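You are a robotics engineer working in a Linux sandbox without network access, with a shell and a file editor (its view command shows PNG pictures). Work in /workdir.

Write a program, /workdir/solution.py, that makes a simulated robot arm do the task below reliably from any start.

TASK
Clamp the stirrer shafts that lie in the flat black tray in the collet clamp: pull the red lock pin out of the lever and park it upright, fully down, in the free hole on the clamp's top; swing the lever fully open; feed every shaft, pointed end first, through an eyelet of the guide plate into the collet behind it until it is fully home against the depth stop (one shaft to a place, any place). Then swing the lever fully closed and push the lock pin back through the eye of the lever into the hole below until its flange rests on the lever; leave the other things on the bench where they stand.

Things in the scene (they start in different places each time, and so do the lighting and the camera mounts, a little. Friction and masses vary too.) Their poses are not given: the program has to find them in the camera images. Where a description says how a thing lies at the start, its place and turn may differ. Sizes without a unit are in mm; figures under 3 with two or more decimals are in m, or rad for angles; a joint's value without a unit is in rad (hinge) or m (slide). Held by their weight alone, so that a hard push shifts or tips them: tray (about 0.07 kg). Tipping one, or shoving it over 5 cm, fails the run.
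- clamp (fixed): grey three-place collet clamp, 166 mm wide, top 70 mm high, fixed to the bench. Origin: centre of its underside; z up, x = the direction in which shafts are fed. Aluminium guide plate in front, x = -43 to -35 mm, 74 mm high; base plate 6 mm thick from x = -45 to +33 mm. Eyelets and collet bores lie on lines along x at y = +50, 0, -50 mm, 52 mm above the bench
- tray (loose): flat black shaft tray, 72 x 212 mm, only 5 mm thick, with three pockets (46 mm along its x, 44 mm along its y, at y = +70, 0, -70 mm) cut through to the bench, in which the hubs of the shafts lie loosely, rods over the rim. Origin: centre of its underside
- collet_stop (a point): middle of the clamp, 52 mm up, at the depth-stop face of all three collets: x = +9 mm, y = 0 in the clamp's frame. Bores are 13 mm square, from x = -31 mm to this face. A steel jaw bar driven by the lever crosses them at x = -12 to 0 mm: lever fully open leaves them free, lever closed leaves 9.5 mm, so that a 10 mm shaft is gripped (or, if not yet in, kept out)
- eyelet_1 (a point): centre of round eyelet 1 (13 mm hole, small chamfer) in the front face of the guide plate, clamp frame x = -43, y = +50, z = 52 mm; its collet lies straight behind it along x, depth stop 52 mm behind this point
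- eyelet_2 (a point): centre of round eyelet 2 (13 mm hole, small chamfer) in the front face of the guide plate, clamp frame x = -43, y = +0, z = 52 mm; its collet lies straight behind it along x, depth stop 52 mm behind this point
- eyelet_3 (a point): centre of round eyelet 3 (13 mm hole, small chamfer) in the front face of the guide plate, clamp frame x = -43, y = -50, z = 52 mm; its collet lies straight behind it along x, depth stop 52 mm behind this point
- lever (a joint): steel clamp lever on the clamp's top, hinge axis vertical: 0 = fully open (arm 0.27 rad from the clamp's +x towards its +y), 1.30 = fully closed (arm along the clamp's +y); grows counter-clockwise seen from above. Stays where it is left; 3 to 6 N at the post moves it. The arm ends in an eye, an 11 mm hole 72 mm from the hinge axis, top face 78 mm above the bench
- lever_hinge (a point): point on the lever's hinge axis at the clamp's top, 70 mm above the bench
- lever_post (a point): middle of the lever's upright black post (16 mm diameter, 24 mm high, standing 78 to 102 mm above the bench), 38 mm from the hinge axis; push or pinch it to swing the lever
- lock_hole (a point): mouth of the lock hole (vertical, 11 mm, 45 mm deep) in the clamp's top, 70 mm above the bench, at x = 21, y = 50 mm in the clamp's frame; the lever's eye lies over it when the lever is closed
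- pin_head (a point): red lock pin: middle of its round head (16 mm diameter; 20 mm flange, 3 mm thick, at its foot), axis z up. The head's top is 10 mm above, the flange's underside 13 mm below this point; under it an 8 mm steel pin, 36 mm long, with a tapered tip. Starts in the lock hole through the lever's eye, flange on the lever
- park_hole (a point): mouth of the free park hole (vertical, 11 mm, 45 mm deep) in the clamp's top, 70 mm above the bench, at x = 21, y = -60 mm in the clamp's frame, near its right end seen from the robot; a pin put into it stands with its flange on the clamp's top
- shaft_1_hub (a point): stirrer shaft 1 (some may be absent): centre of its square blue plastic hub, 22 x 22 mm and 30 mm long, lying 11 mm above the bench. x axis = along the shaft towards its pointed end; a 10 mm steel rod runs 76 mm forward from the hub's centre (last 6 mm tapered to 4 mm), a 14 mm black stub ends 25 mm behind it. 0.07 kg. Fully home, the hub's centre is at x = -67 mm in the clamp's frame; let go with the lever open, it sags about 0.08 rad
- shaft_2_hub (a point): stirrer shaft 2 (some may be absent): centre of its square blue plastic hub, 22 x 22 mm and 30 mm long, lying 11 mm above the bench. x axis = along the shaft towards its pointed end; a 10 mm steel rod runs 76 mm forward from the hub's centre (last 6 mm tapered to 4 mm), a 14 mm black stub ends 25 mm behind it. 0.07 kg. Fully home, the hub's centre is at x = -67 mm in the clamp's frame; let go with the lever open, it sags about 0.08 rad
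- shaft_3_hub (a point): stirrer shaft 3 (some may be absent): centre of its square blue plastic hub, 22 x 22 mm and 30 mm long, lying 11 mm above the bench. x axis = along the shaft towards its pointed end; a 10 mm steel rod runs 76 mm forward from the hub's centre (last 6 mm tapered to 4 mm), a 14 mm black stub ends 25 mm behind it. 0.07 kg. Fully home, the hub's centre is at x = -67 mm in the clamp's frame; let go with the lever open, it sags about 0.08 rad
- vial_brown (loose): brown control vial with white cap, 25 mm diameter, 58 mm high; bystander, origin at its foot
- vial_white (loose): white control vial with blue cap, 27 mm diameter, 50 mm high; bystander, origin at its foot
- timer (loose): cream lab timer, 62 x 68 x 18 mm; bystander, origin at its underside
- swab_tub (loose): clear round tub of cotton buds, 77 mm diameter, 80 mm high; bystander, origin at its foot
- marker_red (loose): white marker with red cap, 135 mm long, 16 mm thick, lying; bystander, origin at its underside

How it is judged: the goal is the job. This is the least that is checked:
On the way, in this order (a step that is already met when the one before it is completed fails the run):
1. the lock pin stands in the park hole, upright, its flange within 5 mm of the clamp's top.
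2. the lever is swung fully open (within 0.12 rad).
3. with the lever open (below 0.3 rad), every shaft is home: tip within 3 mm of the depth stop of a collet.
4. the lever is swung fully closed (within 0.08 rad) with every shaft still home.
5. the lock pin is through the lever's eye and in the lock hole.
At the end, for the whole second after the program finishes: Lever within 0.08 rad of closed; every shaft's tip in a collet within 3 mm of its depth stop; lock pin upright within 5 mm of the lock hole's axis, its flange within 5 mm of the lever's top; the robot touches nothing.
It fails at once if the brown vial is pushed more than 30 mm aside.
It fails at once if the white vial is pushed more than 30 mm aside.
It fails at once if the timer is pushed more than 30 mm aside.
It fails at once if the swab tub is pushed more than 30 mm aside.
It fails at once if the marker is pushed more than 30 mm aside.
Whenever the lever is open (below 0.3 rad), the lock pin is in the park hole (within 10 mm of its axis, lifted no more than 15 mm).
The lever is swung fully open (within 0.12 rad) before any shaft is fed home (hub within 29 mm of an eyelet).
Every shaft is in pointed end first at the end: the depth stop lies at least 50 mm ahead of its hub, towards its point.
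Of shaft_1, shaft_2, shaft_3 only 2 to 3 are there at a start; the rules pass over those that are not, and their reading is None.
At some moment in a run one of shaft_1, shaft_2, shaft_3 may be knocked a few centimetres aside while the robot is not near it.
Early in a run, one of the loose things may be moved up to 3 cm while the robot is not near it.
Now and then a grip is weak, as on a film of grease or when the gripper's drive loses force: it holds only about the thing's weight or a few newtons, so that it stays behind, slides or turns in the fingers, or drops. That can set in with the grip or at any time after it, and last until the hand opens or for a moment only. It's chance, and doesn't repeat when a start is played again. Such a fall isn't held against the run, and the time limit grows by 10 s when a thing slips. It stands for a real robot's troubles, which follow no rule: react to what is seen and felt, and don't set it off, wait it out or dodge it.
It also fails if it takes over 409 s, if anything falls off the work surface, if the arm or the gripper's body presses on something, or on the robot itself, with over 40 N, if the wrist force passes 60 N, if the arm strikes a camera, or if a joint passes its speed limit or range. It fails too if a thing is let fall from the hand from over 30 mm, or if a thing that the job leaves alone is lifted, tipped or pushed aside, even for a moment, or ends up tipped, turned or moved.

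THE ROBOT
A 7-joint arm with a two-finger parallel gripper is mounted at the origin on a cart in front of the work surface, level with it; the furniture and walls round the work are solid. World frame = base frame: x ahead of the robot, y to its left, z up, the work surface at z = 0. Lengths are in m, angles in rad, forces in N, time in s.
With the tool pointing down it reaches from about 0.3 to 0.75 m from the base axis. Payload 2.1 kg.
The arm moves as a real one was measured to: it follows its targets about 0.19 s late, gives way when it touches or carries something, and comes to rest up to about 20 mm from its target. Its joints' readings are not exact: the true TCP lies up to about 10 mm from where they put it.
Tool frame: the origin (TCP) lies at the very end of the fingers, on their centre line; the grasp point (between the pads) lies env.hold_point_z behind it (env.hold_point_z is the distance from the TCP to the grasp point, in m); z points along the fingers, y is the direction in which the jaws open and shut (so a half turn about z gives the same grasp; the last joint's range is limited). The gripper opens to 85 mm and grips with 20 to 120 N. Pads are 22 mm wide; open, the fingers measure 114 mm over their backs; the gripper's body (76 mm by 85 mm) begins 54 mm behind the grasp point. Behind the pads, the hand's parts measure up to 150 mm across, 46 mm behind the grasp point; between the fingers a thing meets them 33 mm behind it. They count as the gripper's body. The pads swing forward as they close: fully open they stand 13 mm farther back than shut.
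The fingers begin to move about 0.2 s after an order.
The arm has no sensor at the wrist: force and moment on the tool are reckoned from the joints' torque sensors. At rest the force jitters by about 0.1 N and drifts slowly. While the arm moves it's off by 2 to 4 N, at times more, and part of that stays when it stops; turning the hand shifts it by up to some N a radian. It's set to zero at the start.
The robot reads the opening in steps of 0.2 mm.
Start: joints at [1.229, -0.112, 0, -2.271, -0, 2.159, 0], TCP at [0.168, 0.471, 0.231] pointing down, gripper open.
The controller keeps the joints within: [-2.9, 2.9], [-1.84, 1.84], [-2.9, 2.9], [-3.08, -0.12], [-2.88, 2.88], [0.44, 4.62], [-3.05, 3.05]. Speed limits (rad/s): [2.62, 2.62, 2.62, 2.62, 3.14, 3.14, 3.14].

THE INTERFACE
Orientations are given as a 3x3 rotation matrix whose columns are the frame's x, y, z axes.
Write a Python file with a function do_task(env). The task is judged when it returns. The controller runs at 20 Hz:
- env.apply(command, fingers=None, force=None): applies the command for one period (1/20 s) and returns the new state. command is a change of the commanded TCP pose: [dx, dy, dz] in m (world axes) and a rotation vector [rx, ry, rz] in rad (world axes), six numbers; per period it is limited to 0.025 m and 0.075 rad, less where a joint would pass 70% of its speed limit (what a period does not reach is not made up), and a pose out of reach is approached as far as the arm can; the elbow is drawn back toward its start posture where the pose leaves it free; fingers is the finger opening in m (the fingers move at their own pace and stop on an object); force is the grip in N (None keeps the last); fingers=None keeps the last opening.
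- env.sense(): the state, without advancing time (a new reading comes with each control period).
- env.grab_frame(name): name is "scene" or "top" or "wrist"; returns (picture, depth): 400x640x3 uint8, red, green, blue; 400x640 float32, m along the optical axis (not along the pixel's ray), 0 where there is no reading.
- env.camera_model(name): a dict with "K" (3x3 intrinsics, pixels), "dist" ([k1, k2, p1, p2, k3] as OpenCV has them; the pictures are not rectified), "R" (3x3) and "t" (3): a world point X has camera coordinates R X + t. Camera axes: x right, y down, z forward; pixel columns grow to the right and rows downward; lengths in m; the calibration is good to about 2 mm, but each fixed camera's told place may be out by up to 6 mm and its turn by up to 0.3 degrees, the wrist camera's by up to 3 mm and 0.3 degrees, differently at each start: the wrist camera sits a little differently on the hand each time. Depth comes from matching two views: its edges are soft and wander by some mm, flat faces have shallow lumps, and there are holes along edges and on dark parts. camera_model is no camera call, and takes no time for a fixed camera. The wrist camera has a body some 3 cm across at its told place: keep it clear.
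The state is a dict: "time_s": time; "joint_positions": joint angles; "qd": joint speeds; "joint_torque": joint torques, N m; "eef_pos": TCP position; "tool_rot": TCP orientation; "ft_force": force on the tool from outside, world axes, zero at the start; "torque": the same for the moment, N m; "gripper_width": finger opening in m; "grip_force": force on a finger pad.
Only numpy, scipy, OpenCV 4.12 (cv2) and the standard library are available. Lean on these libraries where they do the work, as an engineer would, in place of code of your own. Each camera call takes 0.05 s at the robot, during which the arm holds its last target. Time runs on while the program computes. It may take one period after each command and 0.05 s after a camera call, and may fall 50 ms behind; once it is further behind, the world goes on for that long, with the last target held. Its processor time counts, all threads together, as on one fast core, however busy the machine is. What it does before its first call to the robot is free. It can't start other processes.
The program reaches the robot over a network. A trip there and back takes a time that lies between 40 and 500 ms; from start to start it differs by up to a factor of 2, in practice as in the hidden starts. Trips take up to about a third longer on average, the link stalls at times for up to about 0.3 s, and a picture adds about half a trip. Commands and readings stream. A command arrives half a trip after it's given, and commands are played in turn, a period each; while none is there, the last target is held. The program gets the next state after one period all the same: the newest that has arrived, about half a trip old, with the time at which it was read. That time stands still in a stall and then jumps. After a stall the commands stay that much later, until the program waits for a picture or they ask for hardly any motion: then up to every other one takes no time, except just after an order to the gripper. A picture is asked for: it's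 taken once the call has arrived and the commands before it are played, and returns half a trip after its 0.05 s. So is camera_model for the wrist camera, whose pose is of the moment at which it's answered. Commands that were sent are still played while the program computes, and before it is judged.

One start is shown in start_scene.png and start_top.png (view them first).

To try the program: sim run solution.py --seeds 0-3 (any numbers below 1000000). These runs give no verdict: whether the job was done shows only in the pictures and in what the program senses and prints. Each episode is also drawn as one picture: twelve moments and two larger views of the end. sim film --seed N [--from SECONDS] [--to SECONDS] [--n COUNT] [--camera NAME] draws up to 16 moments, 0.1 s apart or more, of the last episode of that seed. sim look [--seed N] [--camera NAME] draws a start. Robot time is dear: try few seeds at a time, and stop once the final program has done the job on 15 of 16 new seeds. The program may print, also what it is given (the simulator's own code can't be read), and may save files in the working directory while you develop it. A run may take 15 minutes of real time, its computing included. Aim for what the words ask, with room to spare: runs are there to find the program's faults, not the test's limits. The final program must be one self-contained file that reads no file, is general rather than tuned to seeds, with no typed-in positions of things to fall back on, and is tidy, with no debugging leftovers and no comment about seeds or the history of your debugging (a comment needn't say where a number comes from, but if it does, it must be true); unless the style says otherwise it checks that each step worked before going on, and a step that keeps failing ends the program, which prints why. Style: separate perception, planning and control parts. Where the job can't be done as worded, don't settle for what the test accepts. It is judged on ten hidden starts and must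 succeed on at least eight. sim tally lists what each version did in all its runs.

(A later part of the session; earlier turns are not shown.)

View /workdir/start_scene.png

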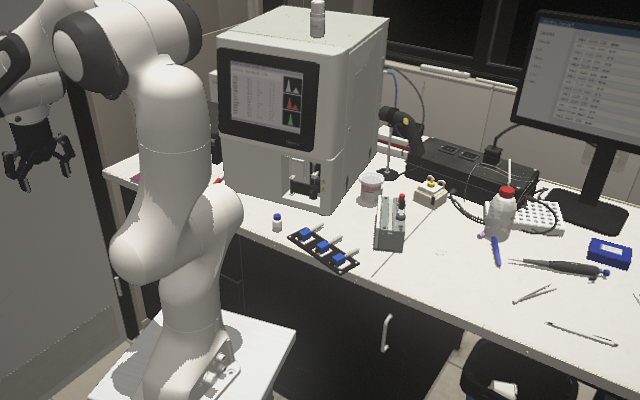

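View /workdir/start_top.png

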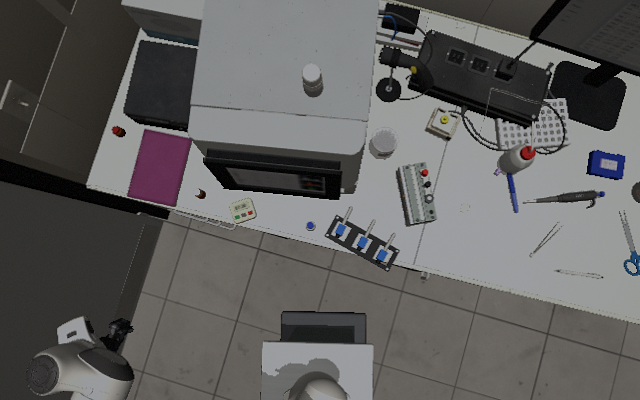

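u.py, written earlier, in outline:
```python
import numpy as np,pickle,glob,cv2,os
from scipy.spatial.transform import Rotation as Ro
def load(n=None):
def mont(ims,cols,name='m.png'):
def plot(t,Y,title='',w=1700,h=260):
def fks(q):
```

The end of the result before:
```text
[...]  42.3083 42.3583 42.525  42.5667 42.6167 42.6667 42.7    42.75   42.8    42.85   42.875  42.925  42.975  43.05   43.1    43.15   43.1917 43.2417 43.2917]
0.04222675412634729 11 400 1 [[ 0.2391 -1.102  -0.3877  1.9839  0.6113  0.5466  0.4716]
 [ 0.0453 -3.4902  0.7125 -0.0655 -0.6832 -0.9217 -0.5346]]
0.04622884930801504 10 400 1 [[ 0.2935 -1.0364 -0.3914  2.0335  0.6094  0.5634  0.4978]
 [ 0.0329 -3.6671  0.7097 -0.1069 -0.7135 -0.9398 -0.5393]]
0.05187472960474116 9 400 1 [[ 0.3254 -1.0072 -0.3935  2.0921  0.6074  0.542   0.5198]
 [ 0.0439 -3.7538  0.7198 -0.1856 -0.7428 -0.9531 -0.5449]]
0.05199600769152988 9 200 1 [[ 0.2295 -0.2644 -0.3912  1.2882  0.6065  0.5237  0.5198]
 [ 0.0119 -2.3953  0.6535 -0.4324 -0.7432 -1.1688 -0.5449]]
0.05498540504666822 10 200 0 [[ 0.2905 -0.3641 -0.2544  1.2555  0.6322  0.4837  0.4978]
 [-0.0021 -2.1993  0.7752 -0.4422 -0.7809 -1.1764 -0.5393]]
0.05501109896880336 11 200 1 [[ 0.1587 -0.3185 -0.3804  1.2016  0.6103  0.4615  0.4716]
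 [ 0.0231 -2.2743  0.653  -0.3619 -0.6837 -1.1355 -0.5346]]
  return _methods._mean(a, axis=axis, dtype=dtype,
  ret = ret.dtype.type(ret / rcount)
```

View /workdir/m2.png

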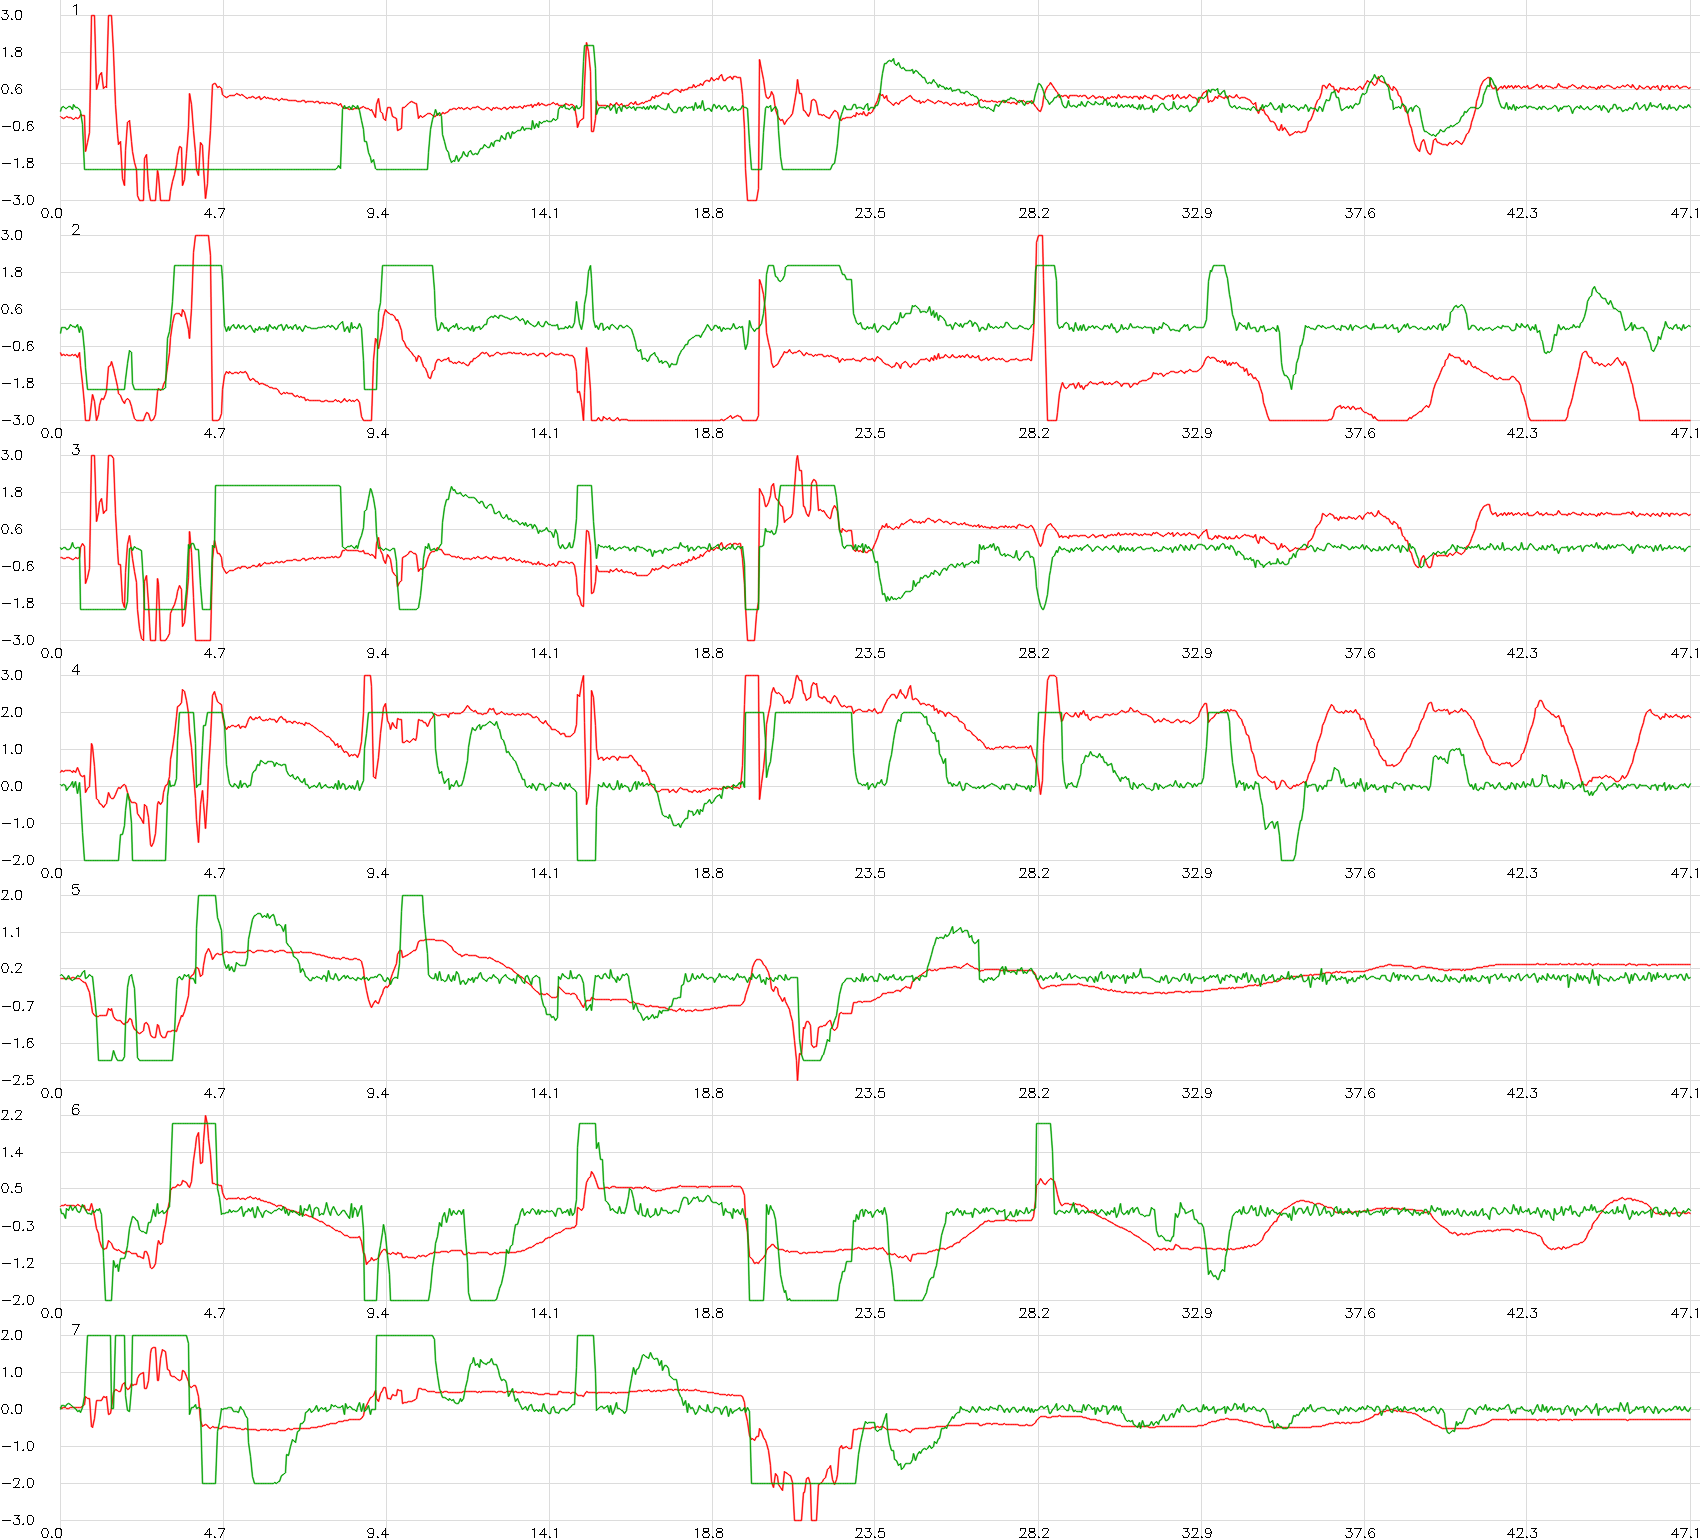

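```bash
cd /workdir; cat > e2.py <<'E'
import numpy as np, cv2
from scipy.spatial.transform import Rotation as Ro
DH=[(0,.333,0),(0,0,-np.pi/2),(0,.316,np.pi/2),(.0825,0,np.pi/2),(-.0825,.384,-np.pi/2),(0,0,np.pi/2),(.088,0,np.pi/2)]
def fks(q):
    T=np.eye(4);o=[]
    for (a,d,al),t in zip(DH,q):
        ca,sa,c,s=np.cos(al),np.sin(al),np.cos(t),np.sin(t)
        T=T@np.array([[c,-s,0,a],[s*ca,c*ca,-sa,-d*sa],[s*sa,c*sa,ca,d*ca],[0,0,0,1]]);o.append(T)
    return np.array(o)
def jac(F,p): return np.vstack([np.cross(F[:,:3,2],p-F[:,:3,3]).T,F[:,:3,2].T])
def down(y): c,s=np.cos(y),np.sin(y); return np.array([[c,s,0],[s,-c,0],[0,0,-1.]])
FR=np.array([.9,1.2,.9,1.03,.65,.73,.5])
class A:
    def __init__(s,env):
        s.env=env; s.s=env.sense(); s.p=np.array([.168,.471,.231]); s.R=down(1.229);s.cp=s.p.copy();s.cR=s.R;s.wave=[0];s.k=0
    def step(s,p,R,**k):
        F=fks(s.s['joint_positions']);J=jac(F,s.s['eef_pos']);Jf=jac(F,F[-1,:3,3]+.107*F[-1,:3,2])
        K=np.diag([40,30,50,25,35,25,10.])+Jf.T@np.diag([400]*3+[15]*3)@Jf
        s.k+=1;d=J@np.linalg.solve(K,FR*s.wave[s.k%len(s.wave)])
        cp=p+d[:3];cR=Ro.from_rotvec(d[3:]).as_matrix()@R
        s.s=s.env.apply(np.r_[cp-s.cp,Ro.from_matrix(cR@s.cR.T).as_rotvec()],**k); s.p=p.copy(); s.R=R;s.cp=cp;s.cR=cR
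        s.s['ref']=(p.copy(),R)
    def move(s,p,R,v=.2):
        p=np.array(p);p0,R0=s.p,s.R; w=Ro.from_matrix(R@R0.T).as_rotvec()
        n=int(max(np.linalg.norm(p-p0)/v,np.linalg.norm(w)/.6,.3)*20)+1
        for i in range(1,n+1):
            u=i/n;u=u*u*(3-2*u); s.step(p0+u*(p-p0),Ro.from_rotvec(u*w).as_matrix()@R0)
    def wait(s,t,**k):
        for i in range(int(t*20)): s.step(s.p,s.R,**k)
def do_task(env):
    a=A(env)
    a.move([.33,.25,.25],down(.6)); a.move([.39,-.1,.22],down(-.4))
    p=np.array([.52,-.28,.16]);R=down(-1.3);a.move(p,R);a.wait(1)
    for w in([0,1.3,0,-1.3],[.5,1,.5,-.5,-1,-.5],[0,1.2,1.2,0,-1.2,-1.2],[0,.9,.9,.9,0,-.9,-.9,-.9]):
        a.wave=w;a.k=0;a.wait(1)
        for ax in np.eye(3):
            a.move(p+ax*.015,R,v=.025);a.wait(.6);a.move(p,R,v=.025);a.wait(.6)
        while a.k%len(w):a.wait(.06)
E
cat e2.py rec.py > t.py; sim run t.py --seeds 0
python3 -c "
from u import *
L=load()['log'][130:];t=np.arange(len(L))*.05
print(np.max([np.linalg.norm(l[0][3:]) for l in L]),np.max([np.linalg.norm(l[0][:3]) for l in L]))
c=np.array([l[3]['ref'][0] for l in L]);p=np.array([l[3]['eef_pos'] for l in L]);F=np.array([l[3]['ft_force'] for l in L])
r=Ro.from_matrix([l[3]['tool_rot']@l[3]['ref'][1].T for l in L]).as_rotvec()*1e3
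mont([plot(t,np.c_[c[:,i],p[:,i]]*1e3,'xyz'[i]) for i in range(3)]+[plot(t,r,'rot'),plot(t,F,'F')],1,'m2.png')
"
mkdir -p tops; cat > p1.py <<'E'
import pickle, zlib
def do_task(env):
    o=(env.grab_frame('top'),env.camera_model('top')); n=zlib.crc32(o[1]['t'].tobytes())
    pickle.dump(o,open('/workdir/tops/%d.pkl'%n,'wb')); print(n)
E
sim run p1.py --seeds 0-23 | grep -v -e peaks -e printed | paste - - | head -30
```

View /workdir/m2.png

```text
seed 0: ran (40.87 s)
  peaks (forces smoothed over 0.04 s; joint_speed as a share of its limit): {'wrist_N': 1.21, 'joint_speed': 0.25}
  printed:
    saved /workdir/d/r216577972.pkl
seed 0 drawn, picture: /workdir/pics/film_3_0.png
1 run
0.03136243824724939 0.016369276736497403
seed 0: ran (1.99 s)	    4147784527
seed 1: ran (1.82 s)	    392197066
seed 2: ran (1.94 s)	    3386471296
seed 3: ran (1.88 s)	    2688176165
seed 4: ran (2.03 s)	    959602262
seed 5: ran (1.99 s)	    3878051303
seed 6: ran (1.95 s)	    1805712923
seed 7: ran (2.23 s)	    1893025510
seed 8: ran (1.94 s)	    1729575462
seed 9: ran (2.04 s)	    3251520441
seed 10: ran (1.9 s)	    2736891413
seed 11: ran (2.28 s)	    3492358143
seed 12: ran (2.01 s)	    1753965489
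seed 13: ran (1.96 s)	    1085900834
seed 14: ran (1.82 s)	    493494195
seed 15: ran (1.95 s)	    2607535895
seed 16: ran (2.1 s)	    387038945
seed 17: ran (1.98 s)	    2163853090
seed 18: ran (2.32 s)	    2858493419
seed 19: ran (2.22 s)	    2311625304
seed 20: ran (1.87 s)	    2292137777
seed 21: ran (1.99 s)	    3909797365
seed 22: ran (1.99 s)	    2397467763
seed 23: ran (2.18 s)	    3836671115
24 run
```

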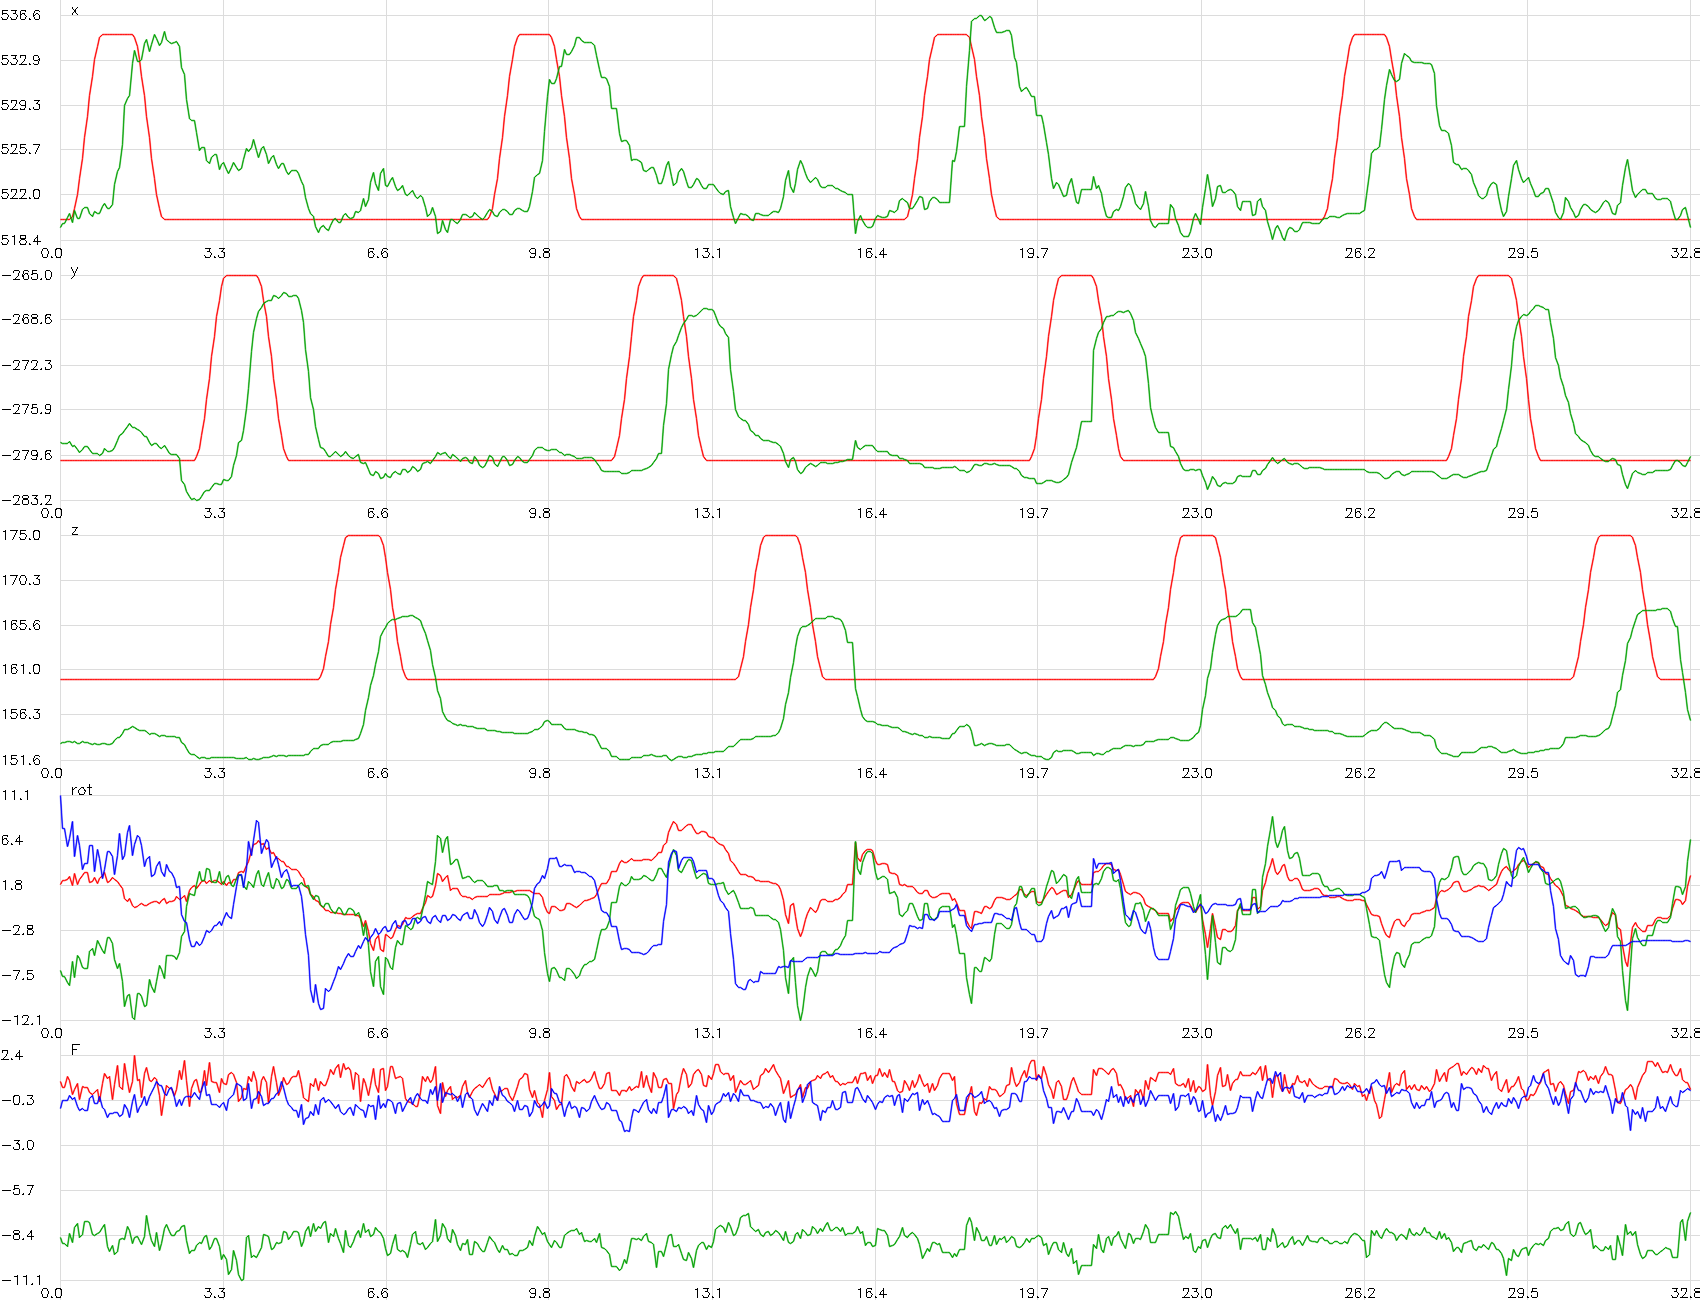

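```bash
cd /workdir; cat > fake.py <<'E'
from u import *
MS=[4.97,.647,3.23,3.59,1.23,1.67,1.9];CM=np.array([(.004,.002,-.048),(-.003,-.029,.003),(.028,.039,-.067),(-.053,.104,.027),(-.012,.041,-.038),(.06,-.014,-.011),(0,0,.13)])
IN=[.02,.02,.03,.025,.025,.004,.005]
Q0=np.array([1.229,-.112,0,-2.271,0,2.159,0])
def tcp(q): T=fks(q)[-1];return T[:3,3]+.2804*T[:3,2],T[:3,:3]
class Fake:
    hold_point_z=.0187
    def __init__(s,lag=8,fr=(.8,1.2,.9,1.03,.65,.73,.5),load=3.4,dead=1):
        s.q=Q0.copy();s.qc=Q0.copy();s.v=np.zeros(7);s.p,s.R=tcp(Q0);s.t=0;s.fr=np.array(fr);s.load=load;s.lag=lag;s.h=[s.st()]*(lag+dead+1)
    def st(s):
        p,R=tcp(s.q);return dict(time_s=s.t,joint_positions=s.q.copy(),qd=s.v.copy(),eef_pos=p,tool_rot=R,ft_force=np.zeros(3),gripper_width=.085,grip_force=0)
    def sense(s): return dict(s.h[0])
    def camera_model(s,n):
        for i in range(s.lag): s.apply(np.zeros(6))
        return dict(R=np.eye(3),t=np.zeros(3),K=np.eye(3),dist=np.zeros(5))
    def apply(s,c,fingers=None,force=None):
        assert np.linalg.norm(c[:3])<.025 and np.linalg.norm(c[3:])<.075
        s.p=s.p+c[:3];s.R=Ro.from_rotvec(c[3:]).as_matrix()@s.R;q0=s.qc.copy()
        for it in range(2):
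            p,R=tcp(s.qc);J=jac(s.qc,p);Ji=np.linalg.pinv(J)
            s.qc=s.qc+Ji@np.r_[s.p-p,Ro.from_matrix(s.R@R.T).as_rotvec()]+(it==0)*(np.eye(7)-Ji@J)[:,2]*-s.qc[2]*.04
        F=fks(s.q);M=np.eye(7)*.12
        for i in range(7):
            J=jac(s.q,F[i,:3,3]+F[i,:3,:3]@CM[i]);J[:,i+1:]=0;M+=MS[i]*J[:3].T@J[:3]+IN[i]*J[3:].T@J[3:]
        J=jac(s.q,F[-1,:3,3]+.107*F[-1,:3,2])
        K=np.diag([40,30,50,25,35,25,10.])+J.T@np.diag([400]*3+[15]*3)@J;D=np.diag([4,6,5,5,3,2,1.])+J.T@np.diag([37]*3+[2]*3)@J
        h=.01;A=M+h*D
        for k in range(5):
            b=M@s.v+h*(K@(q0+(s.qc-q0)*(k+1)/5-s.q)-J[2]*s.load);v=s.v.copy()
            for it in range(12):
                for j in range(7):
                    r=b[j]-A[j]@v+A[j,j]*v[j];v[j]=np.sign(r)*max(abs(r)-h*s.fr[j],0)/A[j,j]
            s.v=v;s.q=s.q+h*v
        s.t+=.05;s.h=s.h[1:]+[s.st()];return dict(s.h[0])
if __name__=='__main__':
    ims=[]
    for n in(215629562,216577972):
        L=load(n)['log'];f=Fake();P=np.array([f.apply(l[0])['eef_pos'] for l in L]);p=np.array([l[3]['eef_pos'] for l in L]);t=np.arange(len(L))*.05;k=slice(-300,None)
        ims+=[plot(t[k],np.c_[P[k,i],p[k,i]]*1e3,h=200) for i in range(3)]
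    mont(ims,1,'m2.png')
E
python3 fake.py
cat > a2.py <<'E'
from u import *
from scipy.spatial import cKDTree
def cloud(f,m):
    im,d=f
    u,v=np.meshgrid(np.arange(640.),np.arange(400.))
    n=cv2.undistortPoints(np.stack([u,v],-1).reshape(-1,1,2),m['K'],m['dist']).reshape(400,640,2)
    P=np.dstack([n*d[...,None],d]);return (P-m['t'])@m['R']
ims=[]
for sd,f in enumerate(sorted(glob.glob('tops/*'),key=os.path.getmtime)):
    fr,m=pickle.load(open(f,'rb'));P=cloud(fr,m);im,d=fr
    ok=(d>0)&(P[...,0]>.3)&(P[...,0]<.8)&(P[...,1]>-.5)&(P[...,1]<.2)
    z0=np.median(P[ok&(abs(P[...,2])<.03),2]);P[...,2]-=z0
    n,lab,st,_=cv2.connectedComponentsWithStats((ok&(P[...,2]>.045)&(P[...,2]<.12)).astype(np.uint8));s=''
    for i in range(1,n):
        if st[i,4]>800:
            c,wh,a=cv2.minAreaRect(P[lab==i][:,:2].astype(np.float32))
            if wh[0]>wh[1]:a+=90
            if max(wh)>.14:s+=' clamp %s %s %.0f'%(np.round(c,3),np.round(wh,3),a%180-180)
    h=cv2.cvtColor(im,cv2.COLOR_RGB2HSV);n,lab,st,_=cv2.connectedComponentsWithStats((ok&(h[...,0]>100)&(h[...,0]<113)&(h[...,1]>110)).astype(np.uint8))
    T=cKDTree(P[ok&(P[...,2]>.25)][:,:2])
    for i in range(1,n):
        if st[i,4]>30: p=P[lab==i].mean(0)[:2];s+=' %s %.0f'%(p.round(3),T.query(p)[0]*1e3)
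    print(f[5:9],round(z0,4),s);ims.append(cv2.resize(im[110:300,270:490,::-1],None,fx=1.5,fy=1.5))
mont(ims,6)
E
python3 a2.py
```

View /workdir/m2.png

View /workdir/m.png

```text
4147 0.002  clamp [ 0.549 -0.359] [0.169 0.087] -83 [ 0.438 -0.148] 147 [ 0.384 -0.204] 225
3921 -0.0058  clamp [ 0.596 -0.294] [0.167 0.089] -56 [ 0.439 -0.141] 140 [ 0.407 -0.206] 209
3386 0.0018  clamp [ 0.537 -0.384] [0.17  0.085] -83 [ 0.472 -0.09 ] 86 [ 0.391 -0.209] 224
2688 0.0031  clamp [ 0.517 -0.406] [0.178 0.092] -70 [ 0.462 -0.057] 79 [ 0.436 -0.12 ] 125
9596 -0.0018  clamp [ 0.527 -0.317] [0.172 0.086] -82 [ 0.474 -0.053] 60 [ 0.457 -0.118] 104 [ 0.431 -0.182] 169
3878 -0.0021  clamp [ 0.552 -0.323] [0.17  0.085] -74 [ 0.464 -0.079] 83 [ 0.421 -0.143] 154
1805 0.0031  clamp [ 0.552 -0.304] [0.168 0.086] -73 [ 0.465 -0.035] 71 [ 0.421 -0.181] 172
1893 0.0008  clamp [ 0.554 -0.315] [0.169 0.084] -77 [ 0.458 -0.137] 125 [ 0.412 -0.204] 206
1729 0.0044  clamp [ 0.565 -0.343] [0.163 0.083] -65 [ 0.454 -0.1  ] 101 [ 0.421 -0.154] 160
2736 0.0007  clamp [ 0.528 -0.357] [0.164 0.081] -79 [ 0.491 -0.109] 81 [ 0.445 -0.161] 151 [ 0.404 -0.216] 219
3251 -0.0016  clamp [ 0.563 -0.31 ] [0.165 0.085] -62 [ 0.469 -0.09 ] 92 [ 0.43 -0.15] 159 [ 0.391 -0.205] 225
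3492 -0.0041  clamp [ 0.544 -0.364] [0.171 0.093] -82 [ 0.459 -0.192] 159 [ 0.419 -0.254] 232
1753 0.0002  clamp [ 0.511 -0.333] [0.169 0.086] -78 [ 0.458 -0.028] 84 [ 0.44  -0.085] 110 [ 0.416 -0.15 ] 165
4934 -0.0048  clamp [ 0.587 -0.306] [0.163 0.084] -61 [ 0.473 -0.088] 79 [ 0.393 -0.201] 214
1085 -0.001  clamp [ 0.563 -0.297] [0.165 0.083] -75 [ 0.478 -0.087] 78 [ 0.446 -0.155] 148 [ 0.414 -0.205] 206
2607 0.0035  clamp [ 0.551 -0.316] [0.167 0.081] -81 [ 0.455 -0.097] 100 [ 0.421 -0.17 ] 173
3870 0.0054  clamp [ 0.565 -0.329] [0.174 0.083] -69 [ 0.471 -0.112] 94 [ 0.435 -0.172] 162 [ 0.397 -0.242] 235
2163 -0.0055  clamp [ 0.521 -0.342] [0.166 0.088] -76 [ 0.471 -0.059] 64 [ 0.421 -0.198] 189
2858 -0.0056  clamp [ 0.518 -0.349] [0.169 0.086] -81 [ 0.47  -0.042] 69 [ 0.412 -0.174] 186
2311 -0.0018  clamp [ 0.552 -0.347] [0.169 0.085] -82 [ 0.447 -0.187] 174 [ 0.395 -0.243] 250
2292 0.0073  clamp [ 0.532 -0.322] [0.166 0.088] -70 [ 0.477 -0.062] 61 [ 0.41  -0.175] 176
3909 0.0063  clamp [ 0.568 -0.349] [0.169 0.083] -81 [ 0.457 -0.071] 93 [ 0.423 -0.134] 152 [ 0.404 -0.193] 206
2397 0.0052  clamp [ 0.585 -0.302] [0.164 0.087] -66 [ 0.461 -0.101] 95 [ 0.417 -0.16 ] 166 [ 0.376 -0.221] 237
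3836 0.0034  clamp [ 0.563 -0.359] [0.167 0.09 ] -81 [ 0.484 -0.09 ] 69 [ 0.457 -0.151] 130 [ 0.417 -0.209] 200
```

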